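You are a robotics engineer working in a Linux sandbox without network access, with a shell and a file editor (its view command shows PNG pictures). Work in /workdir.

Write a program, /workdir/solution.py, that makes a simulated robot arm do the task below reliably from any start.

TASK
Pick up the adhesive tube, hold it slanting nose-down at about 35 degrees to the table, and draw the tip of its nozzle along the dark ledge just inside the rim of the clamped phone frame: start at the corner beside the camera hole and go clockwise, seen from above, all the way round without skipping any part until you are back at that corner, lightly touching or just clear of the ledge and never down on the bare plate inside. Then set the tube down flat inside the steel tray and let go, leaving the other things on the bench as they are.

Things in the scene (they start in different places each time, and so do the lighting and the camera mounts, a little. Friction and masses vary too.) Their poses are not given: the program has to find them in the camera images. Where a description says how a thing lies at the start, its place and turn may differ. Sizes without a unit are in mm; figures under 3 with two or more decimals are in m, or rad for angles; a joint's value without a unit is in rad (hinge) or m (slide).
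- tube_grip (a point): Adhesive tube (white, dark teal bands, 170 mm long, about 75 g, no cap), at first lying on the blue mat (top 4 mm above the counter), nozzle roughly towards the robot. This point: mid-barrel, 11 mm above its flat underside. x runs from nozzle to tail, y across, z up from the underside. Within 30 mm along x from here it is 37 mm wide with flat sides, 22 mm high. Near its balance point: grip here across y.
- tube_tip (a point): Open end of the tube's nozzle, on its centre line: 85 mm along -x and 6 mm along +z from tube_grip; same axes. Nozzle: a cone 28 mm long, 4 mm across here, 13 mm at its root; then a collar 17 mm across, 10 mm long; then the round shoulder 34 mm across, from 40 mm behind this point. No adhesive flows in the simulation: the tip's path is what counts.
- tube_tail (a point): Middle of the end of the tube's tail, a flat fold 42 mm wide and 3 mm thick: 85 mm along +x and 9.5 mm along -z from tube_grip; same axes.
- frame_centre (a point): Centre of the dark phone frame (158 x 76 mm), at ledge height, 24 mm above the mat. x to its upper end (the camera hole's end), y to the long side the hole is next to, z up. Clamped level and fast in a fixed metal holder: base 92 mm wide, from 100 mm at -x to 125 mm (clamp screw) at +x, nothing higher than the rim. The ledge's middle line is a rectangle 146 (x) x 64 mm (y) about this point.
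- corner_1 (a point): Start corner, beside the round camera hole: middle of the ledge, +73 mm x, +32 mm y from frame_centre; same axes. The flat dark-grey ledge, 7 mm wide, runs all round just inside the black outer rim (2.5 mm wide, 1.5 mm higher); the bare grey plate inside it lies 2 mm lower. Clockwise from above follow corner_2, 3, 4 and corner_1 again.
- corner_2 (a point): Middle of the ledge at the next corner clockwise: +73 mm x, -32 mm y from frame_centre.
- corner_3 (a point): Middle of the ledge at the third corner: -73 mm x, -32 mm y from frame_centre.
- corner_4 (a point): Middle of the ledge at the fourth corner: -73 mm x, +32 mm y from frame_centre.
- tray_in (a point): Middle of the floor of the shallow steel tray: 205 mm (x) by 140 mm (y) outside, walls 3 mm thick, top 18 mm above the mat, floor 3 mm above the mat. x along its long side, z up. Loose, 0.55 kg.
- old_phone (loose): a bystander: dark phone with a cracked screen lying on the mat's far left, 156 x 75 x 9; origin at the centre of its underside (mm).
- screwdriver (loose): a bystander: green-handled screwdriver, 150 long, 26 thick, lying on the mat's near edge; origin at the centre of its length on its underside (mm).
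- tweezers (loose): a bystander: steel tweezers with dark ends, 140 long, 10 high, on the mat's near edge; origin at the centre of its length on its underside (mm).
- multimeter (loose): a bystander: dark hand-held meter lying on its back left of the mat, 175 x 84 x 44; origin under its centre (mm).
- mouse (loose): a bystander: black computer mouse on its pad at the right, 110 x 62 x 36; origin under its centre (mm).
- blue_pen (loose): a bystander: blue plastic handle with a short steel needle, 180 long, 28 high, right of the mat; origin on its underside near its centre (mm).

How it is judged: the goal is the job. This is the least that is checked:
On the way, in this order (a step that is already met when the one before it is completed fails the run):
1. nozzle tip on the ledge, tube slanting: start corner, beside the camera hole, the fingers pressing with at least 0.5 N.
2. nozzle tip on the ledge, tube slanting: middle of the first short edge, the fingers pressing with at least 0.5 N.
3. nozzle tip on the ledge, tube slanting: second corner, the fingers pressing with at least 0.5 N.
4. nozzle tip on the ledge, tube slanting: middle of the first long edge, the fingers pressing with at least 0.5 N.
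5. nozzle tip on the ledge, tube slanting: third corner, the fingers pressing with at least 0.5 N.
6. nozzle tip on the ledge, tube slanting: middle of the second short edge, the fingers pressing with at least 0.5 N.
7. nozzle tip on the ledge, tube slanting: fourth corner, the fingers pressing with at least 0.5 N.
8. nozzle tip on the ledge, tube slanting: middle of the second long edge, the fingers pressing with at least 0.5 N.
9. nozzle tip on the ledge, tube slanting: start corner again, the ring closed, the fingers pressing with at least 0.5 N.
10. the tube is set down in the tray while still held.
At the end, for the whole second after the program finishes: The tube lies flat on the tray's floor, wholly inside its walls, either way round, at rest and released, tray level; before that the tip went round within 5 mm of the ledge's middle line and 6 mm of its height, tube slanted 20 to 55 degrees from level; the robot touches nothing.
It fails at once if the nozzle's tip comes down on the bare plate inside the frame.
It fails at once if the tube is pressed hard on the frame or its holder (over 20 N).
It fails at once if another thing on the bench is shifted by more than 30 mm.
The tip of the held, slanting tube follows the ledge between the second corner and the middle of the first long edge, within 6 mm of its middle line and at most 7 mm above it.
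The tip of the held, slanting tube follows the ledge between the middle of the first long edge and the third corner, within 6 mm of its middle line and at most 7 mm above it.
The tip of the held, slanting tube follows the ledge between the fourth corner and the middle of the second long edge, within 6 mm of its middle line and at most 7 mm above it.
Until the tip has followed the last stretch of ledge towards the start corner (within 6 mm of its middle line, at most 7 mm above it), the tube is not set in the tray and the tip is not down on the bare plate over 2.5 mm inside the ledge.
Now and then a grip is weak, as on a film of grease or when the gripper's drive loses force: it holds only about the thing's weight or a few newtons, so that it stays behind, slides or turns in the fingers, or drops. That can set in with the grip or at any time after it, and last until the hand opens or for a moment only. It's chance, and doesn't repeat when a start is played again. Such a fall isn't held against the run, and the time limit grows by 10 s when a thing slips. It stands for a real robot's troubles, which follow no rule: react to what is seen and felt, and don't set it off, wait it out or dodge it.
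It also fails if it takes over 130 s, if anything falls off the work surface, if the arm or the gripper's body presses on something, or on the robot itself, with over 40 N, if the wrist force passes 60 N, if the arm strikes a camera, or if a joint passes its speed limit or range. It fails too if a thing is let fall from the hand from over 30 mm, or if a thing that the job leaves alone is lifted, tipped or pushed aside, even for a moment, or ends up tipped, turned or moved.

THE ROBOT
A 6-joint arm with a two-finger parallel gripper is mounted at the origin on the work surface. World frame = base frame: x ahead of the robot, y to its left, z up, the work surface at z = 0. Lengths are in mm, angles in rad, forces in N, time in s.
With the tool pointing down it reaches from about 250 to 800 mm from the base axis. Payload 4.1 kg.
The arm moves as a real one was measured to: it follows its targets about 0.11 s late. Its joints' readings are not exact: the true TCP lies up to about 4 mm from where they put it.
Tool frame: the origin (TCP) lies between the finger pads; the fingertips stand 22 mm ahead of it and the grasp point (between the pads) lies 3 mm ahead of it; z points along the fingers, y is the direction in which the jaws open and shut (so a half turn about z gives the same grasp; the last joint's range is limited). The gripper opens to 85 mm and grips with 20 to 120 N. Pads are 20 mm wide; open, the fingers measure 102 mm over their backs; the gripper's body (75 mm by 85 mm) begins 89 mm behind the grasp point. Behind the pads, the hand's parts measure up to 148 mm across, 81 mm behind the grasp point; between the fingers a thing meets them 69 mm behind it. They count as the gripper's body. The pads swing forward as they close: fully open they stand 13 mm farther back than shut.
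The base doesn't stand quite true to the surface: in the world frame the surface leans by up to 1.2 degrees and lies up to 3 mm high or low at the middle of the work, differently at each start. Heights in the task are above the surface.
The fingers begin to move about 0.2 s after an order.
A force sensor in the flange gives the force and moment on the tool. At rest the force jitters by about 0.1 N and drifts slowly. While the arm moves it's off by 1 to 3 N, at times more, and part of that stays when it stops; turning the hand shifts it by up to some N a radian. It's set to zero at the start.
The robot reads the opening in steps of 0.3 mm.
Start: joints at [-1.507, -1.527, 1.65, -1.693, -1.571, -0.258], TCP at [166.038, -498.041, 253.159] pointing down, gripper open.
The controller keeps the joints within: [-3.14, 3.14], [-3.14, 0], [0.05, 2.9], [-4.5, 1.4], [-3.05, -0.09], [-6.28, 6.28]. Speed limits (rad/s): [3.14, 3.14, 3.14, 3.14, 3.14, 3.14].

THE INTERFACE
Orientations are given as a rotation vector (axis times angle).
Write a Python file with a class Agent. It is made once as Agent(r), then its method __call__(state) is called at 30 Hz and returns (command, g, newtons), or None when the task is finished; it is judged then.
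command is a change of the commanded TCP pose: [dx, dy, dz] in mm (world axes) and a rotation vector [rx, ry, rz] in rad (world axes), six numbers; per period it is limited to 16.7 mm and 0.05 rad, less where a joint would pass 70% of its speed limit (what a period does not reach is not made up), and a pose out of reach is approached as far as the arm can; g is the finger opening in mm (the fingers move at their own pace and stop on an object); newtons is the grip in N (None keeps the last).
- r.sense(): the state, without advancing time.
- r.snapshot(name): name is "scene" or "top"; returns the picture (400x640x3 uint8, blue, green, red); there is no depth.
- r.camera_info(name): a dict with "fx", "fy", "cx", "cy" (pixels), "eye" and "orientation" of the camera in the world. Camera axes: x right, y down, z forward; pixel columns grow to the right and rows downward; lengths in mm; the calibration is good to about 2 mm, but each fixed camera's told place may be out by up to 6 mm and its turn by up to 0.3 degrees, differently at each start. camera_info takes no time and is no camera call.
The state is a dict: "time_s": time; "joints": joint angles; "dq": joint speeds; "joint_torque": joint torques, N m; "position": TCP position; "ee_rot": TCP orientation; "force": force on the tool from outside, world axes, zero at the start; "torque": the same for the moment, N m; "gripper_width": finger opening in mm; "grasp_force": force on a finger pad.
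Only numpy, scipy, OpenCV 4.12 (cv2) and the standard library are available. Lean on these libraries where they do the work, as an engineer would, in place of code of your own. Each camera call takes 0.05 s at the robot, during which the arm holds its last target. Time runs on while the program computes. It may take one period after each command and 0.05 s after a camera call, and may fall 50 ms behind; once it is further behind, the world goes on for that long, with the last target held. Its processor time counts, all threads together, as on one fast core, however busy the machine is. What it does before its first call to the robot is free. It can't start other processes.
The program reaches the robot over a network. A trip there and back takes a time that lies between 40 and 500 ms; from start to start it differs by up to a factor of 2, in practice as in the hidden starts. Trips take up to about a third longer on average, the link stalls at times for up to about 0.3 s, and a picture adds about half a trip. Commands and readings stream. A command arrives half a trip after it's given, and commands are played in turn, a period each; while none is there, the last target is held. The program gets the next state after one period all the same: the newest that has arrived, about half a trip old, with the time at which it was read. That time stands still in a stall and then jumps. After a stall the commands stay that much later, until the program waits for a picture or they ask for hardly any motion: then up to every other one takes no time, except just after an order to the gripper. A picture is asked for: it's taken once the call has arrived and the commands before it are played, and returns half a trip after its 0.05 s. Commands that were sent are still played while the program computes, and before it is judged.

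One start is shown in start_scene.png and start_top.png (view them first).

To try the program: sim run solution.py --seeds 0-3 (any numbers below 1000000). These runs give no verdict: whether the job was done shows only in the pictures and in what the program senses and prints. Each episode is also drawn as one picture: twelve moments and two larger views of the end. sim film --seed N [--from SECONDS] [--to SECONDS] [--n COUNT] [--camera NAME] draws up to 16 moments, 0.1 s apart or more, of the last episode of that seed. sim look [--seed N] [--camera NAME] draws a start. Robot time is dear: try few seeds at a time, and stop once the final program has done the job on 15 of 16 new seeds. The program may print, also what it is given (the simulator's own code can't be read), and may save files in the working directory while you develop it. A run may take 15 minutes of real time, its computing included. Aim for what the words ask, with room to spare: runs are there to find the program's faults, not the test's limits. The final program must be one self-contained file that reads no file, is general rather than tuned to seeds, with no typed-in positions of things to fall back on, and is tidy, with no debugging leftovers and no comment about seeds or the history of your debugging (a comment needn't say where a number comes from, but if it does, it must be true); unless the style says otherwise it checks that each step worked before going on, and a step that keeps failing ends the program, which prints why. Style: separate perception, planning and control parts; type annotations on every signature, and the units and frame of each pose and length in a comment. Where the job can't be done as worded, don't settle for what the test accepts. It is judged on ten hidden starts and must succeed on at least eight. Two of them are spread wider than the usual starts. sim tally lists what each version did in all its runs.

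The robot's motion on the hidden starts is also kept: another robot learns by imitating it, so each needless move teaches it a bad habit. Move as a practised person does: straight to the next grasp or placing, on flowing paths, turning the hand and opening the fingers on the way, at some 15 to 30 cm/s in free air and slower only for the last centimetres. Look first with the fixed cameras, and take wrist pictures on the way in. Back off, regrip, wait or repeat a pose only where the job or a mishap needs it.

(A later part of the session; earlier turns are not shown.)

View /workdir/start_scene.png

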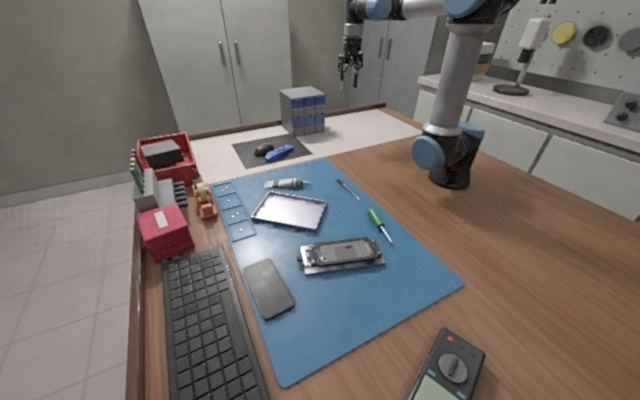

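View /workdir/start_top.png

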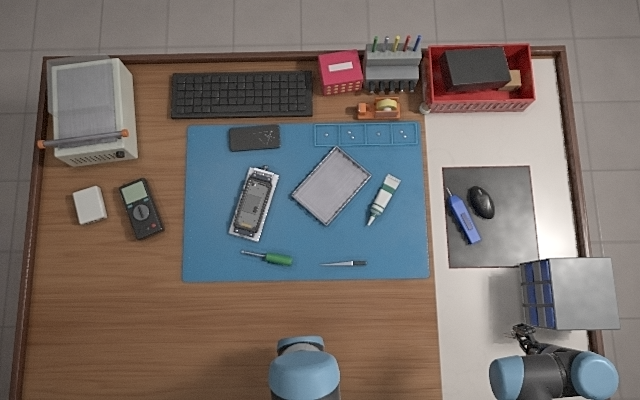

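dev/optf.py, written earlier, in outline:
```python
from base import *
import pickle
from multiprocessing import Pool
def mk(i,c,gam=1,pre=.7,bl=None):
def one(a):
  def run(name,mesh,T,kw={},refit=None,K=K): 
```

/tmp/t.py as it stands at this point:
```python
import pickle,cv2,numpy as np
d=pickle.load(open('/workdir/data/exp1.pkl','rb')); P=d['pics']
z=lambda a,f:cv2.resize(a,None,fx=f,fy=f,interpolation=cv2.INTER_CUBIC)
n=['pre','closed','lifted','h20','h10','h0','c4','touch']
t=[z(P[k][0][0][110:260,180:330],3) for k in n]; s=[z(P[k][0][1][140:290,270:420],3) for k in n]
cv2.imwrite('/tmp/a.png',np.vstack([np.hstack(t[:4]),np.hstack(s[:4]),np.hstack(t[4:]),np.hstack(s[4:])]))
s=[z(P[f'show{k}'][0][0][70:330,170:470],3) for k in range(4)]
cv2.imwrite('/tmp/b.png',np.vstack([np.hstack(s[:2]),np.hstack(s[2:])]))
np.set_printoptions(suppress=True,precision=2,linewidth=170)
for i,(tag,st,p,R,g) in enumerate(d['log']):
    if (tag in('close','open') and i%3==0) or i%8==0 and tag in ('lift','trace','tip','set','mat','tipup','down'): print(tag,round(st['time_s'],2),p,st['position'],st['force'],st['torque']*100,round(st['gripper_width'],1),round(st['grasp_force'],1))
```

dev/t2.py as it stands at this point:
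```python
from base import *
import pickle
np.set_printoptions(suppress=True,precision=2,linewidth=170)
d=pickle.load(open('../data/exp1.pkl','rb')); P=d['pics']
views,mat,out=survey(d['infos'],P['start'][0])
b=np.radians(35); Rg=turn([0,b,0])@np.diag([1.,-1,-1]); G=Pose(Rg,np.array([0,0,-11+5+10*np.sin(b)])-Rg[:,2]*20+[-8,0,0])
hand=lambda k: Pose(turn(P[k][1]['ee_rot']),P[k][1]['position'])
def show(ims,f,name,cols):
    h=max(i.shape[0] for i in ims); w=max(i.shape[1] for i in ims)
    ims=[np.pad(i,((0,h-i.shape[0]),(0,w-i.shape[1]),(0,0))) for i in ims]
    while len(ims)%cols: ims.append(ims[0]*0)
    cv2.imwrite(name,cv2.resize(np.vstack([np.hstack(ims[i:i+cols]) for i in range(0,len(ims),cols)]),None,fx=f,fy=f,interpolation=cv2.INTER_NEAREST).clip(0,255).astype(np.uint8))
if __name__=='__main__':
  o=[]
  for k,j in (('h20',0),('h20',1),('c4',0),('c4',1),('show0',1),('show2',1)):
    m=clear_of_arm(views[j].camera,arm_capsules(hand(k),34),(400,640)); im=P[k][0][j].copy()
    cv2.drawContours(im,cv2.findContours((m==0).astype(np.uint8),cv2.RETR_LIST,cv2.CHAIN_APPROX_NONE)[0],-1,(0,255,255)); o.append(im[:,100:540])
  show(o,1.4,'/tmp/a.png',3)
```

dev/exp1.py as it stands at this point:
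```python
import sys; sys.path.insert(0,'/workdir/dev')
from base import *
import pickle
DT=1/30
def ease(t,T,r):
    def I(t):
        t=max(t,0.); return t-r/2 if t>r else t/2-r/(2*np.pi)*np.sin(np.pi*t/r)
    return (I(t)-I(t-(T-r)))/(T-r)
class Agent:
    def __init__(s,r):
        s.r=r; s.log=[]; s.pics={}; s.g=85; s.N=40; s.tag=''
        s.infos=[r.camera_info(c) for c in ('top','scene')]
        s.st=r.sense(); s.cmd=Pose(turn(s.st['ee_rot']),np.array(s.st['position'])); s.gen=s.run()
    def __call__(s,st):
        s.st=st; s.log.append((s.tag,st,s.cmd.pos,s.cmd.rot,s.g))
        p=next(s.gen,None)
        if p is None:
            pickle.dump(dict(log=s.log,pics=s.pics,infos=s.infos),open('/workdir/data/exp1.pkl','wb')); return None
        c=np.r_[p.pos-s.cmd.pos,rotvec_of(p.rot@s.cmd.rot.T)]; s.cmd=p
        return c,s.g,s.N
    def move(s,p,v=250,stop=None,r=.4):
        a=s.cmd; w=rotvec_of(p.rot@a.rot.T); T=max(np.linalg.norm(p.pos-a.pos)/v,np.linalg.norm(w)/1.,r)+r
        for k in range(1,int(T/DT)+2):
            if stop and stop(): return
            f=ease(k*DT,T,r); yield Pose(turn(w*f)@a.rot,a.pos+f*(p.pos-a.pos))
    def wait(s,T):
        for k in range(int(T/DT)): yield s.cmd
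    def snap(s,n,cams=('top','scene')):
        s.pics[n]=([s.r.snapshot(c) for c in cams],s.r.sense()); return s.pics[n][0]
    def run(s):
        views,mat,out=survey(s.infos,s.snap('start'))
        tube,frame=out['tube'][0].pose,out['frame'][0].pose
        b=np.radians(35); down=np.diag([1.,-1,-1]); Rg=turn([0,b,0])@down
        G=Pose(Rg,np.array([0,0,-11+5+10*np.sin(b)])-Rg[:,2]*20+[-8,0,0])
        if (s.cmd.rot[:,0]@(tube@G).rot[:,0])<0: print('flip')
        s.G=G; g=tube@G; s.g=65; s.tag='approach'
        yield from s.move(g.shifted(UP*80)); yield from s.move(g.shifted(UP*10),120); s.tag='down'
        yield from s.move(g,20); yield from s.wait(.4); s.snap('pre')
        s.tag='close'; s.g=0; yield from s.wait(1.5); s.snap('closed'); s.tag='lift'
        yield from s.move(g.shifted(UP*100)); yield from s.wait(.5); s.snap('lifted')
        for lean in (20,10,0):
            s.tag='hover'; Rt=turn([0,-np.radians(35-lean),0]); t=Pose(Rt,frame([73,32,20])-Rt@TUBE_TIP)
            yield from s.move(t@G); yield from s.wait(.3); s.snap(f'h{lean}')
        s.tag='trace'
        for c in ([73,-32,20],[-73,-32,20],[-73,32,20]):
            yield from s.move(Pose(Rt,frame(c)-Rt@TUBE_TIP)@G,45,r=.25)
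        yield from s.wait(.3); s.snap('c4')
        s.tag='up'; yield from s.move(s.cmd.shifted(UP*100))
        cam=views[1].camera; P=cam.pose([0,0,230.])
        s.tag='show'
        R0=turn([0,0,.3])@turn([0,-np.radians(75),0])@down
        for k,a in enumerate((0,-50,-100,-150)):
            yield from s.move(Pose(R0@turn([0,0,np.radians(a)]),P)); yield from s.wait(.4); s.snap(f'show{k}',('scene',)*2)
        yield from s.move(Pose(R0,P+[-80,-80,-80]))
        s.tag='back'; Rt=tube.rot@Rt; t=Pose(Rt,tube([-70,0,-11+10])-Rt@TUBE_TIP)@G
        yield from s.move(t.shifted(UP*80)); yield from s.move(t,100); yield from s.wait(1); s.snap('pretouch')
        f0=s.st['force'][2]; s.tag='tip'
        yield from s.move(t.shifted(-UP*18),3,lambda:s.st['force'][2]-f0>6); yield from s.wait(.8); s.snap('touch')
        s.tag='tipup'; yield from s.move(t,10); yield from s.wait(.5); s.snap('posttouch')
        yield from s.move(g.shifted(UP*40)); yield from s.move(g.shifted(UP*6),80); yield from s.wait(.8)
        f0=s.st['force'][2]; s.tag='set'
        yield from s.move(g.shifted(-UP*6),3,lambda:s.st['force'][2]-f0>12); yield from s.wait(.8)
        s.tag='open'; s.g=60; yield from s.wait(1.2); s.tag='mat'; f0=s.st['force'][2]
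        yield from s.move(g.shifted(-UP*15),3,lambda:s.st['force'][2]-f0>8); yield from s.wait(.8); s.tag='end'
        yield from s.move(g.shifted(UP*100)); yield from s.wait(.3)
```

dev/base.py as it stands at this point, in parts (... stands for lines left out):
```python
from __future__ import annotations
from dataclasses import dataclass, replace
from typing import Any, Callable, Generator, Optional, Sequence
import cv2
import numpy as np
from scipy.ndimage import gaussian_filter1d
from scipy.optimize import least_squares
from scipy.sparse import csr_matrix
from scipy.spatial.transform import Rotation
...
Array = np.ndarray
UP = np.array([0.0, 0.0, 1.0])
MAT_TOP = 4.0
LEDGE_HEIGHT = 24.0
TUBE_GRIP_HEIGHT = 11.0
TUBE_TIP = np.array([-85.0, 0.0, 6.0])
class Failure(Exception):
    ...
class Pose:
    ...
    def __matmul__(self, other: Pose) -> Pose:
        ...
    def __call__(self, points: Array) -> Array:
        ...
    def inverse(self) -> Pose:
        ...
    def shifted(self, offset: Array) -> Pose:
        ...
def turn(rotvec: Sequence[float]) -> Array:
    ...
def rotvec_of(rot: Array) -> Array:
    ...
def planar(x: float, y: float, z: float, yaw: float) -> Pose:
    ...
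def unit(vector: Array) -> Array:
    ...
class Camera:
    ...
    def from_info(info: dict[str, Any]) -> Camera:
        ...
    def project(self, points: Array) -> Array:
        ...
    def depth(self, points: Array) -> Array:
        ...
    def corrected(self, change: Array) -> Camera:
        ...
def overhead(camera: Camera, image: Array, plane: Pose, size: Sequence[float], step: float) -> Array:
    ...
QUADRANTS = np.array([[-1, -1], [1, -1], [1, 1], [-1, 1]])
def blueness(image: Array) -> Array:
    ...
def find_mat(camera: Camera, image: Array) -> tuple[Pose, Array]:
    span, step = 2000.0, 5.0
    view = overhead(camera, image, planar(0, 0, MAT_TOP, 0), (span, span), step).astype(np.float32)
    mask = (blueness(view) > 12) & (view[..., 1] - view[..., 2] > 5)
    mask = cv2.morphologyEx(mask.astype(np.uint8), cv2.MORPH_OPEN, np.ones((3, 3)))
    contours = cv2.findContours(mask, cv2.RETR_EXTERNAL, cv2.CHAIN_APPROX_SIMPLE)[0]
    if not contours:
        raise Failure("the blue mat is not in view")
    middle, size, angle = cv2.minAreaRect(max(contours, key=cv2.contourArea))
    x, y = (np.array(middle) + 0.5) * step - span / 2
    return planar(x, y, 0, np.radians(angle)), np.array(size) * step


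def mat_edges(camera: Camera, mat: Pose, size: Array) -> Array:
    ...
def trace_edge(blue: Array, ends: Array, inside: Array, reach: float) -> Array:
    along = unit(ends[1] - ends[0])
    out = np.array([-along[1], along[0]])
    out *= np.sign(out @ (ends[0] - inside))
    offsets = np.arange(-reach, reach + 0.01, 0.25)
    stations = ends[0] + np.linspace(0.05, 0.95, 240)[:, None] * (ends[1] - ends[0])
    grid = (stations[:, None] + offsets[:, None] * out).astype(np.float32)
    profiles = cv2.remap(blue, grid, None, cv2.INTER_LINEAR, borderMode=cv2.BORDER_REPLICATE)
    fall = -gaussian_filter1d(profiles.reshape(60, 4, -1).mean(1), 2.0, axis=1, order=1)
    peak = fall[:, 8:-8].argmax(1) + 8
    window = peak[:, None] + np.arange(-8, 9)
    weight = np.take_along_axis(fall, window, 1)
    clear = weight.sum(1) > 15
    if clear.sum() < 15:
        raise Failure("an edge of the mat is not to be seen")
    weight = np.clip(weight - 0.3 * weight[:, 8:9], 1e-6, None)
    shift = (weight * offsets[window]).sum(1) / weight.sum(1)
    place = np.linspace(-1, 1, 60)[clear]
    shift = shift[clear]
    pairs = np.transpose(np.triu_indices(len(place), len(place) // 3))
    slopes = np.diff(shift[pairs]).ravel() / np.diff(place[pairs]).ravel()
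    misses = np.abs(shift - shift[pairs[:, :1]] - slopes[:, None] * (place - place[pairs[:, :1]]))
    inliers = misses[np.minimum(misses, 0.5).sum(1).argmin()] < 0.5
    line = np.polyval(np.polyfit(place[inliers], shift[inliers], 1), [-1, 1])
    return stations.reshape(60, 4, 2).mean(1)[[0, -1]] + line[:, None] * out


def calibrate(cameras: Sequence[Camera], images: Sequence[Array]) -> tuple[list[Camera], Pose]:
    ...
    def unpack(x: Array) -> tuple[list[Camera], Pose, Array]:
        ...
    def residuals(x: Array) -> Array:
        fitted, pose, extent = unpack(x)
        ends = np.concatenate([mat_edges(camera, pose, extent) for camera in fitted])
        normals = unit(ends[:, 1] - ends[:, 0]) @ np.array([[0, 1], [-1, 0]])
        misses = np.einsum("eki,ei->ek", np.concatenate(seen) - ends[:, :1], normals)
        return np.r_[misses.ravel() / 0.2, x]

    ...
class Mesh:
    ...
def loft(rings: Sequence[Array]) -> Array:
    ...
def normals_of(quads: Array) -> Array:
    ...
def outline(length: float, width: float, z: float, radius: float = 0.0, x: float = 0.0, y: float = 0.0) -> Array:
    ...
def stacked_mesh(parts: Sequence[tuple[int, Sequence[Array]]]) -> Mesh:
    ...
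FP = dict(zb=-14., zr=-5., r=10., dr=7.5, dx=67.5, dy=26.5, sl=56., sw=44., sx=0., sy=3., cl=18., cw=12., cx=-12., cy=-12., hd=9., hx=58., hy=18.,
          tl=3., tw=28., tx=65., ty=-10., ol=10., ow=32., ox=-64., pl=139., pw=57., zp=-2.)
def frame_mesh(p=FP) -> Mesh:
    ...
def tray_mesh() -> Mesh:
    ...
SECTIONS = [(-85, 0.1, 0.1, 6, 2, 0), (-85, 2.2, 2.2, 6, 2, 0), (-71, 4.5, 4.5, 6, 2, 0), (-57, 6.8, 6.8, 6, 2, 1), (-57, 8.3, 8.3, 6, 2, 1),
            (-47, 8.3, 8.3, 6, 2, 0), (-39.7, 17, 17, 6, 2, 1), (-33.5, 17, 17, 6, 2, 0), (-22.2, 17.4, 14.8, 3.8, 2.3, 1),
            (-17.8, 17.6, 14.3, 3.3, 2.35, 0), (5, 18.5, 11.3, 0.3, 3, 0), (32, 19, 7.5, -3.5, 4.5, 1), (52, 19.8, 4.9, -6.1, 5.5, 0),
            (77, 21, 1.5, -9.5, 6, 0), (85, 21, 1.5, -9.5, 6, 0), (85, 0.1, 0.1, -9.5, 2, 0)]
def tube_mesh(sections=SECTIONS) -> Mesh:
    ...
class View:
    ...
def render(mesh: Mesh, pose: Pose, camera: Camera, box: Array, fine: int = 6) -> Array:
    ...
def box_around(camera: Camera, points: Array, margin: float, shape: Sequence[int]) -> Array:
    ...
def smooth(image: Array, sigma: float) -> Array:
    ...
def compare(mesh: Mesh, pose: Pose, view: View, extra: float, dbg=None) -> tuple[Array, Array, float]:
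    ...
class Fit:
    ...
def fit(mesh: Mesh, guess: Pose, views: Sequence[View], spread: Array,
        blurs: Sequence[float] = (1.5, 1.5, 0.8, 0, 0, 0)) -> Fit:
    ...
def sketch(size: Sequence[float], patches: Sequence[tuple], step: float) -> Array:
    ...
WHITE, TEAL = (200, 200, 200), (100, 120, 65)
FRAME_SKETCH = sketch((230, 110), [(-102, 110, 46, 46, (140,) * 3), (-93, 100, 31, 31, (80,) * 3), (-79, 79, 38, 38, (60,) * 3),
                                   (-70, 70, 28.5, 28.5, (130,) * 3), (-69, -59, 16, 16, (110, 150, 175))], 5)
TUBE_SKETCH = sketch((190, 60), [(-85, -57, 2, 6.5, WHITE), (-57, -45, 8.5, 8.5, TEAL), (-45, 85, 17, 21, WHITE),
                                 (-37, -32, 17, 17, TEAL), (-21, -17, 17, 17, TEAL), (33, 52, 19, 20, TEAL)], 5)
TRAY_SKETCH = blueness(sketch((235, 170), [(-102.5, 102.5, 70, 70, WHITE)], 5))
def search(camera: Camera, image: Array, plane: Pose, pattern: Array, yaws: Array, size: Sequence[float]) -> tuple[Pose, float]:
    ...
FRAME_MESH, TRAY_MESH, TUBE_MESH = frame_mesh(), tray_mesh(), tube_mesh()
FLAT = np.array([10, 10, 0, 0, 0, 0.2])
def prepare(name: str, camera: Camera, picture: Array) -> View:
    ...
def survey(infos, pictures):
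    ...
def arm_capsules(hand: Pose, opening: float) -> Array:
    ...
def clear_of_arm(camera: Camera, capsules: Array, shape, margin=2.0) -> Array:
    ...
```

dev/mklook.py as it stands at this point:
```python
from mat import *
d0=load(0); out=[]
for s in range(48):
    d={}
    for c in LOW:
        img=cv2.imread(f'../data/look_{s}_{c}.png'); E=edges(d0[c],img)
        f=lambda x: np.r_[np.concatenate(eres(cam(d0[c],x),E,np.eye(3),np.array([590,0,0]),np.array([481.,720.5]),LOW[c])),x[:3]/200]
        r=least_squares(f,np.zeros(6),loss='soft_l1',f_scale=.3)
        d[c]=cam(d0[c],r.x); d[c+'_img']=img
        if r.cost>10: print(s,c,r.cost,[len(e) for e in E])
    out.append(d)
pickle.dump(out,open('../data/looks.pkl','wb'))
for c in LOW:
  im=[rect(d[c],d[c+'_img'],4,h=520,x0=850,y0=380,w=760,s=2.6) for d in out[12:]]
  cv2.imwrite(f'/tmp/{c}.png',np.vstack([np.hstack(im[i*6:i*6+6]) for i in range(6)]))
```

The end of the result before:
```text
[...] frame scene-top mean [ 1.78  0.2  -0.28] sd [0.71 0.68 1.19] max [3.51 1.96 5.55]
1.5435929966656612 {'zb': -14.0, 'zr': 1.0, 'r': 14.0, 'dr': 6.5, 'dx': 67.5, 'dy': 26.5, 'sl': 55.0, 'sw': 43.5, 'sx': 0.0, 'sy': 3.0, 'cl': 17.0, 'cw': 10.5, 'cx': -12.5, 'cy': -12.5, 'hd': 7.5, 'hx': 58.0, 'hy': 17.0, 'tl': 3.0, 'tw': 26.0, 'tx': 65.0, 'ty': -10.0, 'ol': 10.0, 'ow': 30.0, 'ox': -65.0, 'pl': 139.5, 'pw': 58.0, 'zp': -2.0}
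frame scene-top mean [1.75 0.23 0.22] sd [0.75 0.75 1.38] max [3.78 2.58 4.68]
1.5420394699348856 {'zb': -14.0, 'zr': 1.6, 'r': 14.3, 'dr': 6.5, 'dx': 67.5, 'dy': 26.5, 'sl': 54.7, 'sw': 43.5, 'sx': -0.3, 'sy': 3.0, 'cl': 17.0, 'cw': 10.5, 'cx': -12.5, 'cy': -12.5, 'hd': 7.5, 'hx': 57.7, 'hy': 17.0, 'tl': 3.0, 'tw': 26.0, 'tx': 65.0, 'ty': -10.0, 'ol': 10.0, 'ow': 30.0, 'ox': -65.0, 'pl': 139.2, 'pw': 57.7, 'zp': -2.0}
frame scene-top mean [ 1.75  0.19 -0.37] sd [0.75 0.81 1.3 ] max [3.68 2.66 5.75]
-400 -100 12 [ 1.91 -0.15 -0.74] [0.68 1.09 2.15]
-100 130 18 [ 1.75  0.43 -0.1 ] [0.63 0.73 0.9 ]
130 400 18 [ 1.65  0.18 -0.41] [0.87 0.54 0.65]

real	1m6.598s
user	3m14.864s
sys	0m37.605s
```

```bash
cd /workdir/dev; sed -i "s/^LOW=.*/LOW={'top':[4,4,4,0],'scene':[4,0,0,4]}/" mat.py; sed -i 's/481.,720.5/480.,720./' mklook.py; python3 mklook.py; cat > /tmp/t.py <<'E'
import sys; sys.path.insert(0,'/workdir/dev')
from optf import *
for i,c in ((1,'scene'),(1,'top'),(5,'scene'),(5,'top')):
    t=planar(*PP['frame'][i][:2],28,PP['frame'][i][2]); v=mk(i,c); p=t; o=[]
    for k in range(8):
        p=fit(FRAME_MESH,p,[v],FLAT,(0,)).pose; e=t.inverse()@p; o.append(np.r_[e.pos[:2],np.degrees(rotvec_of(e.rot)[2])])
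    print(c,np.array(o).T)
E
python3 /tmp/t.py
```

```text
scene [[ 0.29  0.41  0.32  0.46  0.49  0.49  0.5   0.54]
 [-0.86 -0.95 -0.94 -0.81 -0.8  -0.81 -0.81 -0.83]
 [ 0.34 -0.25 -0.07  0.03  0.02  0.02  0.01 -0.01]]
top [[ 0.7   0.71  0.66  0.7   0.67  0.69  0.69  0.69]
 [-0.57 -0.64 -0.66 -0.67 -0.67 -0.66 -0.67 -0.67]
 [-0.13 -0.31 -0.35 -0.29 -0.36 -0.32 -0.3  -0.29]]
scene [[ 0.07  0.02  0.01 -0.01  0.01 -0.01  0.01 -0.02]
 [ 1.47  1.62  1.63  1.63  1.64  1.64  1.63  1.63]
 [-0.7  -0.81 -0.86 -0.88 -0.86 -0.88 -0.85 -0.87]]
top [[ 0.36  0.44  0.45  0.44  0.44  0.45  0.44  0.45]
 [ 0.48  0.62  0.65  0.67  0.67  0.66  0.68  0.67]
 [-0.78 -0.86 -0.92 -0.93 -0.87 -0.9  -0.87 -0.89]]
```

```bash
cd /workdir/dev; cat > /tmp/t.py <<'E'
import sys; sys.path.insert(0,'/workdir/dev')
from optf import *
from t2 import show
p=dict(FP,zr=-3,r=12,dr=6.5,sl=55,sw=43.5,cl=17,cw=11,cx=-12.3,cy=-12.3,hd=8,hy=17.3,tw=26,ow=30,ox=-65)
M=frame_mesh(p); o=[];E=[]
for i in range(48):
    t=planar(*PP['frame'][i][:2],28,PP['frame'][i][2]); r=[]
    F=[fit(M,t,[mk(i,c)],FLAT,(1.5,1.5,.8,0,0,0)) for c in ('top','scene')]
    for f in F: e=t.inverse()@f.pose; r+=[*e.pos[:2],np.degrees(rotvec_of(e.rot)[2]),f.match[0]]
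    E.append(r)
    if abs(r[2]-r[6])>1:
        print(i,t.pos,np.array(r))
        for f,c in zip(F,('top','scene')): g=[];compare(M,f.pose,mk(i,c),0,g);o.append(g[0][0])
E=np.array(E); print(E.mean(0),E.std(0),(E[:,4:]-E[:,:4]).mean(0),(E[:,4:]-E[:,:4]).std(0))
if o: show(o[:10],3,'/tmp/a.png',2)
E
python3 /tmp/t.py
```

View /tmp/a.png

```text
3 [ 553.94 -255.46   28.  ] [ 0.78 -0.62 -0.27  0.86  0.28  0.16  1.79  0.77]
8 [586.6  -51.15  28.  ] [ 1.47 -1.24  0.17  0.8   1.87  1.39 -0.92  0.7 ]
14 [ 532.81 -182.65   28.  ] [ 1.15 -1.74  0.46  0.83  0.92 -1.21  1.47  0.74]
20 [566.02 -26.77  28.  ] [ 1.07 -0.89 -0.06  0.85  0.68  0.64  1.31  0.69]
28 [ 473.33 -223.07   28.  ] [ 0.92 -0.83 -0.09  0.82  1.07 -1.12  2.09  0.73]
35 [480.52 244.4   28.  ] [ 0.81  0.35  0.07  0.83 -0.    2.02 -2.32  0.46]
36 [ 529.28 -118.05   28.  ] [ 1.   -0.43  0.2   0.8   1.    0.16  1.3   0.74]
44 [ 539.65 -270.55   28.  ] [ 0.45 -0.63  0.    0.87  0.15 -0.88  2.12  0.71]
46 [600.92 -25.8   28.  ] [ 1.07  0.25  0.08  0.83  0.14  1.32 -1.62  0.75]
[ 0.86 -0.29 -0.11  0.83  0.37  0.47 -0.04  0.75] [0.31 0.62 0.36 0.04 0.61 1.01 0.88 0.08] [-0.49  0.75  0.07 -0.08] [0.53 0.74 0.86 0.08]
```

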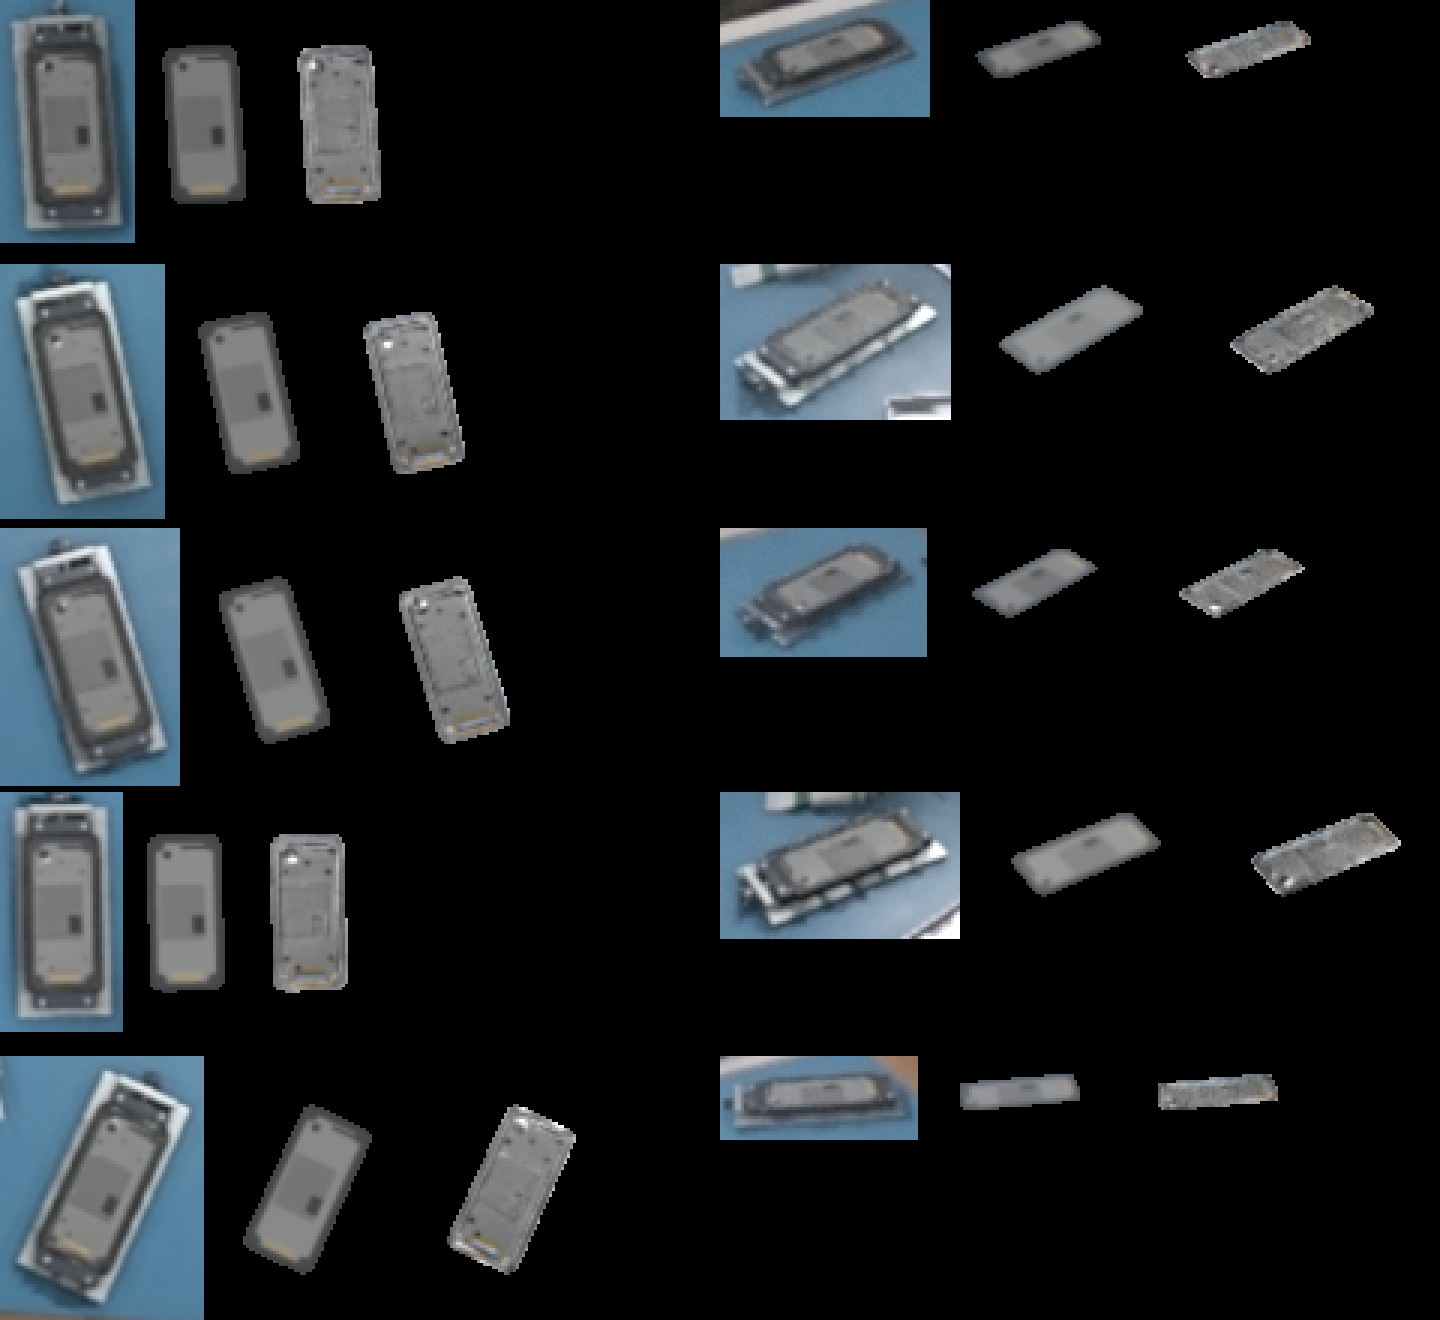

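```bash
cd /workdir; cat > solution.py <<'E'
"""Draw an adhesive tube's nozzle round the ledge of a phone frame, then lay the tube in a tray.

The two fixed cameras are tied to each other and to the bench by the outline of the blue mat. The
things are then located by fitting small rendered models to both pictures. Once the tube is held
above the frame it is located again in the same cameras, so that the errors of cameras and arm
cancel; the ledge's height is finally felt with the nozzle.

Units: mm, rad, N, s; pictures in pixels (px). Frames:
  world  the robot's base frame
  hand   the TCP frame: z along the fingers, y across the jaws
  mat    middle of the mat's top, z along its normal, x and y as near to the world's as may be
  tube   origin tube_grip, x from nozzle to tail, z up from the flat underside
  seat   on the face the tube lies on, under tube_grip; x towards the tail, z up
  frame  origin frame_centre, axes as in the task
  tray   origin tray_in, axes as in the task
"""
from __future__ import annotations

from dataclasses import dataclass, replace
from itertools import product
from typing import Any, Callable, Generator, Optional, Sequence

import cv2
import numpy as np
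from scipy.ndimage import gaussian_filter1d
from scipy.optimize import least_squares
from scipy.sparse import csr_matrix
from scipy.spatial.transform import Rotation

cv2.setNumThreads(1)

Array = np.ndarray
State = dict[str, Any]
Steps = Generator[None, None, Any]  # yields once per control period


class Failure(Exception):
    """The job cannot be finished; the message says why."""


class Mishap(Exception):
    """A step went wrong and may be tried again; the message says how."""


# =====================================================================================
# Geometry, and the sizes of the things and the robot
# =====================================================================================

UP = np.array([0.0, 0.0, 1.0])
QUADRANTS = np.array([[-1, -1], [1, -1], [1, 1], [-1, 1]])


@dataclass(frozen=True)
class Pose:
    """A frame as seen from its parent frame, which is the world unless stated."""

    rot: Array  # 3 x 3, columns are the frame's axes
    pos: Array  # mm

    def __matmul__(self, other: Pose) -> Pose:
        return Pose(self.rot @ other.rot, self(other.pos))

    def __call__(self, points: Sequence) -> Array:
        """Points of this frame in the parent frame (mm)."""
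        return np.asarray(points, float) @ self.rot.T + self.pos

    def inverse(self) -> Pose:
        return Pose(self.rot.T, -self.pos @ self.rot)

    def shifted(self, offset: Array) -> Pose:
        """Moved by offset (mm, parent frame)."""
        return Pose(self.rot, self.pos + offset)


def turn(rotvec: Sequence[float]) -> Array:
    return cv2.Rodrigues(np.asarray(rotvec, float))[0]


def rotvec_of(rot: Array) -> Array:
    return Rotation.from_matrix(rot).as_rotvec()


def planar(x: float, y: float, z: float, yaw: float) -> Pose:
    """Pose at (x, y, z) (mm), turned about z by yaw (rad)."""
    return Pose(turn(UP * yaw), np.array([x, y, z], float))


def pitched(angle: float) -> Pose:
    """Turn about y (rad); a positive angle lowers the +x end."""
    return Pose(turn([0, angle, 0]), np.zeros(3))


def azimuth(vector: Array) -> float:
    return float(np.arctan2(vector[1], vector[0]))


def unit(vector: Array) -> Array:
    return vector / np.linalg.norm(vector, axis=-1, keepdims=True)


def lattice(xs: Sequence[float], ys: Sequence[float], z: float = 0.0) -> Array:
    """All points (x, y, z), one per row (mm)."""
    return np.array([(x, y, z) for x in xs for y in ys], float)


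MAT_TOP = 4.0  # mm above the counter
LEDGE_HEIGHT = 24.0  # mm above the mat
TRAY_FLOOR, TRAY_WALL = 3.0, 18.0  # mm above the mat
TRAY_SIZE, TRAY_INSIDE = np.array([205.0, 140.0]), np.array([199.0, 134.0])  # mm along tray x, y
CORNERS = np.array([[73.0, 32, 0], [73, -32, 0], [-73, -32, 0], [-73, 32, 0]])  # mm, frame; clockwise
TIP = np.array([-85.0, 0.0, 6.0])  # mm, tube
TIP_RADIUS = 2.0  # mm
TUBE_ENDS = np.array([TIP, [85, -21, -9.5], [85, 21, -9.5]])  # mm, tube: tip and corners of the tail
UPRIGHT = planar(0, 0, 11, 0)  # tube in seat, lying on its flat underside
OVERTURNED = UPRIGHT @ pitched(0.26) @ Pose(turn([np.pi, 0, 0]), np.zeros(3))  # and on its sloping top

FINGER_LENGTH = 20.0  # mm from the TCP to the fingertips when they hold the tube
PAD_WIDTH, FINGER_THICKNESS = 20.0, 8.5  # mm along hand x, y
SHOULDER = UP * 162.5  # mm, world
UPPER_ARM, FOREARM = 425.0, 392.2  # mm
WRIST_SIDESTEP, WRIST_LINK, WRIST_TO_TCP = 133.3, 99.7, 286.0  # mm


def wrist_points(hand: Pose) -> Array:
    """Rows: the wrist's centres from the hand's side, the last being the forearm's end (mm, world)."""
    last = hand(-UP * WRIST_TO_TCP)
    left = turn(UP * (azimuth(last) - np.arcsin(WRIST_SIDESTEP / np.hypot(*last[:2]))))[:, 1]
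    middle = last - WRIST_LINK * unit(np.cross(hand.rot[:, 2], left))
    return np.array([last, middle, middle - WRIST_SIDESTEP * left])


def arm_capsules(hand: Pose, opening: float) -> Array:
    """The robot's bulk for a finger opening (mm); rows: one end, other end, radius (mm, world)."""
    last, middle, first = wrist_points(hand)
    link, left = unit(middle - last), unit(middle - first)
    span = np.linalg.norm(first - SHOULDER)
    bend = np.arccos(min((UPPER_ARM ** 2 + span ** 2 - FOREARM ** 2) / (2 * UPPER_ARM * span), 1))
    elbow = SHOULDER + UPPER_ARM * turn(-left * bend) @ unit(first - SHOULDER)
    y = (opening + FINGER_THICKNESS) / 2
    finger = np.array([[0, y, 14, 0, y, -45, 12], [0, y + 8, -48, 0, 56, -82, 17],
                       [0, y, -55, 0, 15, -95, 20], [0, 56, -82, 0, 25, -112, 17]])
    tool = np.r_[finger, finger * [1, -1, 1, 1, -1, 1, 1], [[0, 0, -115, 0, 0, -315, 44]]]
    links = [(last, middle + 35 * link, 44), (middle, first - 25 * left, 46), (first, elbow, 44),
             (elbow, elbow + 160 * left, 66), (elbow + 138 * left, SHOULDER + 138 * left, 60)]
    return np.r_[np.c_[hand(tool[:, :3]), hand(tool[:, 3:6]), tool[:, 6]],
                 [np.r_[start, end, radius] for start, end, radius in links]]


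# =====================================================================================
# Perception: cameras, and their calibration on the mat
# =====================================================================================

@dataclass(frozen=True)
class Camera:
    pose: Pose  # world
    focal: Array  # px
    centre: Array  # px

    @staticmethod
    def from_info(info: dict[str, Any]) -> Camera:
        return Camera(Pose(turn(info["orientation"]), np.array(info["eye"], float)),
                      np.array([info["fx"], info["fy"]]), np.array([info["cx"], info["cy"]]))

    def project(self, points: Array) -> Array:
        """World points (mm) to pixels."""
        local = (points - self.pose.pos) @ self.pose.rot
        return local[..., :2] / np.maximum(local[..., 2:], 10.0) * self.focal + self.centre

    def corrected(self, change: Array) -> Camera:
        """Shifted (mm) and turned (rad) by the six numbers in change, in world axes."""
        return replace(self, pose=Pose(turn(change[3:]) @ self.pose.rot, self.pose.pos + change[:3]))


def smooth(image: Array, sigma: float) -> Array:
    """Gaussian blur (px)."""
    return cv2.GaussianBlur(image, (0, 0), sigma) if sigma > 0 else image


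def blueness(image: Array) -> Array:
    """Blue against red, little changed by shadow: about 0.35 on the mat, 0 on grey."""
    blue, _, red = cv2.split(image.astype(np.float32))
    return (blue - red) / (blue + red + 10)


def overhead(camera: Camera, image: Array, plane: Pose, size: Sequence[float], step: float) -> Array:
    """The image laid on plane's xy about its origin: columns along x, size in mm, step mm per pixel."""
    cols, rows = (int(round(length / step)) for length in size)
    corners = ((QUADRANTS + 1) / 2 * [cols - 1, rows - 1]).astype(np.float32)
    points = plane(np.c_[(corners - corners[2] / 2) * step, np.zeros(4)])
    warp = cv2.getPerspectiveTransform(corners, camera.project(points).astype(np.float32))
    return cv2.warpPerspective(image, warp, (cols, rows), flags=cv2.INTER_LINEAR | cv2.WARP_INVERSE_MAP)


def find_mat(camera: Camera, picture: Array) -> tuple[Pose, Array]:
    """Rough pose (world, at the counter) and size (mm) of the largest blue patch round the robot."""
    span, step = 1800.0, 5.0  # mm
    view = overhead(camera, picture, planar(0, 0, MAT_TOP, 0), (span, span), step)
    blue = (blueness(view) > 0.05) & (view[..., 1] > view[..., 2])
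    blue = cv2.morphologyEx(blue.astype(np.uint8), cv2.MORPH_OPEN, np.ones((3, 3)))
    contours = cv2.findContours(blue, cv2.RETR_EXTERNAL, cv2.CHAIN_APPROX_SIMPLE)[0]
    if not contours:
        raise Failure("the blue mat is not in view")
    middle, size, angle = cv2.minAreaRect(max(contours, key=cv2.contourArea))
    x, y = (np.array(middle) + 0.5) * step - span / 2
    if angle > 45:
        size, angle = size[::-1], angle - 90
    return planar(x, y, 0, np.radians(angle)), np.array(size) * step


def mat_edges(camera: Camera, base: Pose, size: Array) -> Array:
    """Ends (px) of the four edges of the mat's outline; a side facing the camera ends at its foot."""
    ends = np.stack([QUADRANTS, np.roll(QUADRANTS, -1, 0)], 1) * size / 2  # mm, in base
    middles = ends.mean(1)
    facing = ((base.inverse()(camera.pose.pos)[:2] - middles) * middles).sum(1) > 0
    heights = np.where(facing, 0.0, MAT_TOP)[:, None, None] * np.ones((4, 2, 1))
    return camera.project(base(np.concatenate([ends, heights], 2)))


def measure_edge(blue: Array, ends: Array, inside: Array, reach: float) -> Array:
    """Two points (px) on the straight edge where blue falls off, within reach (px) of the line ends."""
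    along = unit(ends[1] - ends[0])
    out = np.array([-along[1], along[0]])
    out *= np.sign(out @ (ends[0] - inside))
    offsets = np.arange(-reach, reach + 0.01, 0.25)
    stations = ends[0] + np.linspace(0.04, 0.96, 240)[:, None] * (ends[1] - ends[0])
    grid = (stations[:, None] + offsets[:, None] * out).astype(np.float32)
    profiles = cv2.remap(blue, grid, None, cv2.INTER_LINEAR, borderMode=cv2.BORDER_REPLICATE)
    fall = -gaussian_filter1d(profiles.reshape(60, 4, -1).mean(1), 2.0, axis=1, order=1)
    window = fall[:, 8:-8].argmax(1)[:, None] + np.arange(17)
    weight = np.take_along_axis(fall, window, 1)
    distinct = weight.sum(1) > 15
    if distinct.sum() < 15:
        raise Failure("an edge of the mat is not to be seen")
    weight = np.maximum(weight - 0.3 * weight[:, 8:9], 1e-6)
    shift = ((weight * offsets[window]).sum(1) / weight.sum(1))[distinct]
    place = np.linspace(-1, 1, 60)[distinct]
    # Things may hide part of the edge: keep the points on the line that most of them agree with.
    first, second = (index[:, None] for index in np.triu_indices(len(place), len(place) // 3))
    slopes = (shift[second] - shift[first]) / (place[second] - place[first])
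    misses = np.abs(shift - shift[first] - slopes * (place - place[first]))
    agreed = misses[np.minimum(misses, 0.7).sum(1).argmin()] < 0.7
    line = np.polyval(np.polyfit(place[agreed], shift[agreed], 1), [-1, 1])
    return stations.reshape(60, 4, 2).mean(1)[[0, -1]] + line[:, None] * out


def calibrate(cameras: Sequence[Camera], pictures: Sequence[Array]) -> tuple[list[Camera], Pose, Array]:
    """Adjust both cameras (top first) and the bench's lean until they see one rectangular mat.

    Returns the cameras, the mat frame (world) and the mat's size (mm along mat x, y).
    """
    base, size = find_mat(cameras[0], pictures[0])
    seen = []
    for camera, picture in zip(cameras, pictures):
        blue = picture[..., 0].astype(np.float32) - picture[..., 2]
        edges = mat_edges(camera, base, size)
        for reach in (16.0, 4.0):
            edges = np.array([measure_edge(blue, ends, edges.mean((0, 1)), reach) for ends in edges])
        seen.extend(edges)
    # Standard deviations (mm, rad) of each camera's pose, the mat's pose and the mat's size.
    spread = np.r_[np.tile([3.5] * 3 + [0.003] * 3, 2), 100, 100, 2.0, 0.014, 0.014, 0.2, 100, 100]

    def unpack(scaled: Array) -> tuple[list[Camera], Pose, Array]:
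        x = scaled * spread
        return ([cameras[0].corrected(x[:6]), cameras[1].corrected(x[6:12])],
                Pose(turn(x[15:18]) @ base.rot, base.pos + x[12:15]), size + x[18:])

    def residuals(scaled: Array) -> Array:
        adjusted, pose, extent = unpack(scaled)
        ends = np.concatenate([mat_edges(camera, pose, extent) for camera in adjusted])
        normals = unit(ends[:, 1] - ends[:, 0]) @ np.array([[0, 1], [-1, 0]])
        return np.r_[np.einsum("eki,ei->ek", seen - ends[:, :1], normals).ravel() / 0.25, scaled]

    result = least_squares(residuals, np.zeros(len(spread)), method="lm", ftol=1e-4)
    if result.cost > 300:
        raise Failure("the two cameras do not agree on the mat")
    adjusted, pose, extent = unpack(result.x)
    return adjusted, Pose(turn(np.cross(UP, pose.rot[:, 2])), pose(UP * MAT_TOP)), extent


# =====================================================================================
# Perception: models of the things, and fitting them to pictures
# =====================================================================================

@dataclass(frozen=True)
class Mesh:
    quads: Array  # faces x 4 x 3, mm in the thing's frame, anticlockwise from outside
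    looks: Array  # faces x terms; a face's colour is a fitted mix of its terms
    layer: Array  # per face; a higher layer is painted over a lower one
    shiny: Array  # per face; bare metal, whose pixels are left out of a fit


def normals_of(quads: Array) -> Array:
    return np.cross(quads[:, 2] - quads[:, 0], quads[:, 3] - quads[:, 1])


def loft(rings: Sequence[Array]) -> Array:
    """Faces between consecutive closed outlines; one outline alone is filled."""
    if len(rings) == 1:
        ring, half = rings[0], len(rings[0]) // 2
        return np.stack([ring[:half - 1], ring[1:half], ring[-2:half - 1:-1], ring[:half:-1]], 1)
    here = np.array(rings)
    ahead = np.roll(here, -1, 1)
    return np.stack([here[:-1], ahead[:-1], ahead[1:], here[1:]], 2).reshape(-1, 4, 3)


def outline(length: float, width: float, z: float, radius: float = 0, x: float = 0, y: float = 0) -> Array:
    """Level rectangle about (x, y, z) with rounded corners (mm)."""
    angles = (np.arange(2, 6)[:, None] + np.linspace(0, 1, 4)) * np.pi / 2
    arcs = radius * np.stack([np.cos(angles), np.sin(angles)], -1)
    points = (QUADRANTS[:, None] * (np.array([length, width]) / 2 - radius) + arcs).reshape(-1, 2)
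    return np.c_[points + [x, y], np.full(len(points), z)]


def frame_mesh() -> Mesh:
    """The phone frame with the marks on its plate, in its holder (mm, frame)."""
    base, jaw, rim, ledge, plate, shield, dark, strip, ring = range(9)
    parts = [(base, [outline(212, 92, -14, x=4)]),
             (jaw, [outline(190, 62, -14, x=2), outline(190, 62, 0, x=2)]),
             (jaw, [outline(190, 62, 0, x=2)]),
             (rim, [outline(158, 76, -3, 12), outline(158, 76, 1.5, 12)]),
             (plate, [outline(145, 63, -2)]),
             (shield, [outline(55, 43.5, -2, y=3)]),
             (dark, [outline(17, 11, -2, x=-12.3, y=-12.3)]),
             (ring, [outline(14, 14, -2, 7, 58, 18)]),
             (dark, [outline(9, 9, -2, 4.5, 58, 18)]),
             (dark, [outline(3, 26, -2, x=65, y=-10)]),
             (strip, [outline(10, 30, -2, x=-64.5)]),
             (ledge, [outline(139, 57, 0), outline(139, 57, -2)]),
             (ledge, [outline(153, 71, 0, 9.5), outline(139, 57, 0)]),
             *[(ledge, [outline(13, 13, 0, 6.5, x, y)]) for x, y in QUADRANTS * [67.5, 26.5]],
             (rim, [outline(153, 71, 1.5, 9.5), outline(153, 71, 0, 9.5)]),
             (rim, [outline(158, 76, 1.5, 12), outline(153, 71, 1.5, 9.5)])]
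    faces = [loft(rings) for _, rings in parts]
    layer = np.repeat(np.arange(len(parts)), [len(part) for part in faces])
    material = np.array([kind for kind, _ in parts])[layer]
    return Mesh(np.concatenate(faces), np.eye(9)[material], layer, material <= jaw)


def tube_mesh() -> Mesh:
    """The tube with its teal bands (mm, tube)."""
    # x, half width, half height, middle's z, squareness (2 is round), teal up to the next section
    sections = np.array([
        (-85, 0.1, 0.1, 6, 2, 0), (-85, 2.2, 2.2, 6, 2, 0), (-71, 4.5, 4.5, 6, 2, 0),
        (-57, 6.8, 6.8, 6, 2, 1), (-57, 8.3, 8.3, 6, 2, 1), (-47, 8.3, 8.3, 6, 2, 0),
        (-39.7, 17, 17, 6, 2, 1), (-33.5, 17, 17, 6, 2, 0), (-22.2, 17.4, 14.8, 3.8, 2.3, 1),
        (-17.8, 17.6, 14.3, 3.3, 2.4, 0), (5, 18.5, 11.3, 0.3, 3, 0), (32, 19, 7.5, -3.5, 4.5, 1),
        (52, 19.8, 4.9, -6.1, 5.5, 0), (77, 21, 1.5, -9.5, 6, 0), (85, 21, 1.5, -9.5, 6, 0),
        (85, 0.1, 0.1, -9.5, 2, 0)])
    angles = np.linspace(0, 2 * np.pi, 20, endpoint=False)
    circle = np.c_[np.cos(angles), np.sin(angles)]
    quads = loft([np.c_[np.full(20, x), np.sign(circle) * abs(circle) ** (2 / power) * [wide, high] + [0, z]]
                  for x, wide, high, z, power, _ in sections])
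    teal = np.repeat(sections[:-1, 5:], 20, 0)
    shading = unit(normals_of(quads)) * (1 - 0.6 * teal)
    return Mesh(quads, np.c_[1 - teal, teal, shading], np.zeros(len(quads)), np.zeros(len(quads), bool))


FRAME_MESH, TUBE_MESH = frame_mesh(), tube_mesh()


@dataclass(frozen=True)
class View:
    """One picture, ready for fitting."""

    camera: Camera
    image: Array  # float, blue green red
    backdrop: Optional[Array] = None  # the same view without the tube; None for a plain ground
    usable: Optional[Array] = None  # 1 where the robot is not in the picture


@dataclass(frozen=True)
class Fit:
    pose: Pose  # world
    match: Array  # per view: share of the contrast that the model explains; 0 if hidden


def render(mesh: Mesh, pose: Pose, camera: Camera, box: Array, fine: int) -> Array:
    """Channels for the pixels in box: cover, cover x model point (mm), matt cover, the mesh's looks."""
    cols, rows = box[1] - box[0]
    middles = mesh.quads.mean(1)
    sight = middles - pose.inverse()(camera.pose.pos)
    order = np.lexsort((-np.linalg.norm(sight, axis=1), mesh.layer))
    order = order[(sight * normals_of(mesh.quads)).sum(1)[order] < 0]
    corners = (camera.project(pose(mesh.quads[order])) - box[0] + 0.5) * fine - 0.5
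    labels = np.zeros((rows * fine, cols * fine), np.int32)
    for face, polygon in zip(order.tolist(), np.rint(corners * 16).astype(np.int32)):
        cv2.fillConvexPoly(labels, polygon, face + 1, shift=4)
    labels = labels.reshape(rows, fine, cols, fine).transpose(0, 2, 1, 3).ravel()
    table = np.pad(np.c_[np.ones(len(middles)), middles, ~mesh.shiny, mesh.looks], ((1, 0), (0, 0)))
    shares = csr_matrix((np.full(labels.size, fine ** -2.0, np.float32), labels,
                         np.arange(0, labels.size + 1, fine ** 2)), (rows * cols, len(table)))
    return (shares @ table.astype(np.float32)).reshape(rows, cols, -1)


def pixel_flow(camera: Camera, pose: Pose, points: Array) -> Array:
    """How the pixels of model points (mm) move per mm of shift and rad of turn: points x 6 x 2."""
    steps = np.repeat([1.0, 0.01], 3)[:, None]
    shifts = np.broadcast_to(np.eye(3), (len(points), 3, 3))
    moves = np.concatenate([shifts, np.cross(np.eye(3), points[:, None])], 1) * steps
    return (camera.project(pose(points[:, None] + moves)) - camera.project(pose(points))[:, None]) / steps


def compare(mesh: Mesh, pose: Pose, view: View, blur: float) -> tuple[Array, Array, float]:
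    """Normal equations for a shift and turn in the model's frame, and the match, at a blur (px).

    The colours of the model and the light on the backdrop are solved for, so lighting drops out.
    """
    lens_blur, unseen = 0.65, (np.zeros((6, 6)), np.zeros(6), 0.0)  # px
    pixels, margin = view.camera.project(pose(mesh.quads.reshape(-1, 3))), 4 + 2 * blur
    box = np.clip([pixels.min(0) - margin, pixels.max(0) + margin + 1], 0, view.image.shape[1::-1])
    box = box.astype(int)
    if (box[1] - box[0]).min() < 8:
        return unseen
    window = np.s_[box[0, 1]:box[1, 1], box[0, 0]:box[1, 0]]
    sharp = render(mesh, pose, view.camera, box, 3 if blur else 6)
    layers = smooth(sharp, np.hypot(lens_blur, blur))
    if mesh.shiny.any():
        keep = smooth(sharp[..., 4], lens_blur) > 0.8
    else:
        keep = cv2.dilate(layers[..., 0], np.ones((3, 3))) > 0.02
    if view.usable is not None:
        keep &= smooth(view.usable[window], blur) > 0.85
    if layers[keep, 0].sum() < 15:
        return unseen

    seen = smooth(view.image[window], blur)[keep].T  # colour x pixel
    ground = np.ones_like(seen) if view.backdrop is None else smooth(view.backdrop[window], blur)[keep].T / 100
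    places = np.argwhere(keep)
    light = ground[..., None] * np.c_[np.ones(len(places)), (places - places.mean(0)) / 30]
    cover, looks = layers[keep, :1], layers[keep, 5:]
    terms = np.stack([np.c_[looks, (1 - cover) * channel] for channel in light])
    weight = np.ones(len(places))
    for _ in range(3):
        weighted = (terms * weight[:, None]).transpose(0, 2, 1)
        solver = np.linalg.solve(weighted @ terms + 0.01 * np.eye(terms.shape[2]), weighted)
        colours = solver @ seen[..., None]
        error = seen - (terms @ colours)[..., 0]
        squares = (error ** 2).mean(0)
        variance = max(np.average(squares, weights=weight), 2.0)
        weight = 1 / (1 + squares / (9 * variance))

    behind = light @ colours[:, -3:]
    down, across = (slope[keep, 5:] @ colours[:, :-3] - slope[keep, :1] * behind
                    for slope in np.gradient(layers, axis=(0, 1)))
    spread_out = smooth(sharp[..., :4].copy(), 1.5 + blur)[keep]
    flow = pixel_flow(view.camera, pose, spread_out[:, 1:] / np.maximum(spread_out[:, :1], 1e-6))
    jacobian = -(across * flow[..., 0] + down * flow[..., 1])
    jacobian -= terms @ (solver @ jacobian)
    # Neighbouring pixels and the three colours err together, so each counts for a small share.
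    scaled = (jacobian * weight[:, None]).reshape(-1, 6).T / (25 * variance)
    contrast = np.abs(seen - (light @ (np.linalg.pinv(light) @ seen[..., None]))[..., 0]).mean()
    return scaled @ jacobian.reshape(-1, 6), scaled @ error.ravel(), 1 - np.abs(error).mean() / (contrast + 1e-3)


ROUGH, FINE = (2.5, 2.5, 1.5, 1.5, 0.8, 0.8), (0.8, 0, 0, 0)  # px of blur in each step of a fit


def fit(mesh: Mesh, guess: Pose, views: Sequence[View], spread: Sequence[float], blurs: Sequence[float]) -> Fit:
    """Refine guess (world); spread is how far it may be out along (mm) and about (rad) its own axes."""
    twist, pose = np.zeros(6), guess
    prior = np.diag(np.maximum(spread, 1e-5) ** -2.0)
    for blur in blurs:
        hessians, gradients, match = zip(*(compare(mesh, pose, view, blur) for view in views))
        twist = twist + np.linalg.solve(sum(hessians) + prior, sum(gradients) - prior @ twist)
        pose = guess @ Pose(turn(twist[3:]), twist[:3])
    return Fit(pose, np.array(match))


SKETCH_STEP = 5.0  # mm per pixel
MAT_BLUE, WHITE, TEAL = (160, 125, 75), (200, 200, 200), (100, 120, 65)


def sketch(size: Sequence[float], patches: Sequence[tuple]) -> Array:
    """A thing from above, on the mat; patches: x from, x to, half width at either end (mm), colour."""
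    cols, rows = (int(round(length / SKETCH_STEP)) for length in size)
    canvas = np.full((rows * 8, cols * 8, 3), MAT_BLUE, np.float32)
    for start, end, first, last, colour in patches:
        corners = np.array([[start, -first], [end, -last], [end, last], [start, first]]) * 8 / SKETCH_STEP
        cv2.fillConvexPoly(canvas, (corners + [cols * 4, rows * 4]).astype(np.int32), colour)
    return cv2.resize(canvas, (cols, rows), interpolation=cv2.INTER_AREA)


FRAME_SKETCH = sketch((230, 110), [
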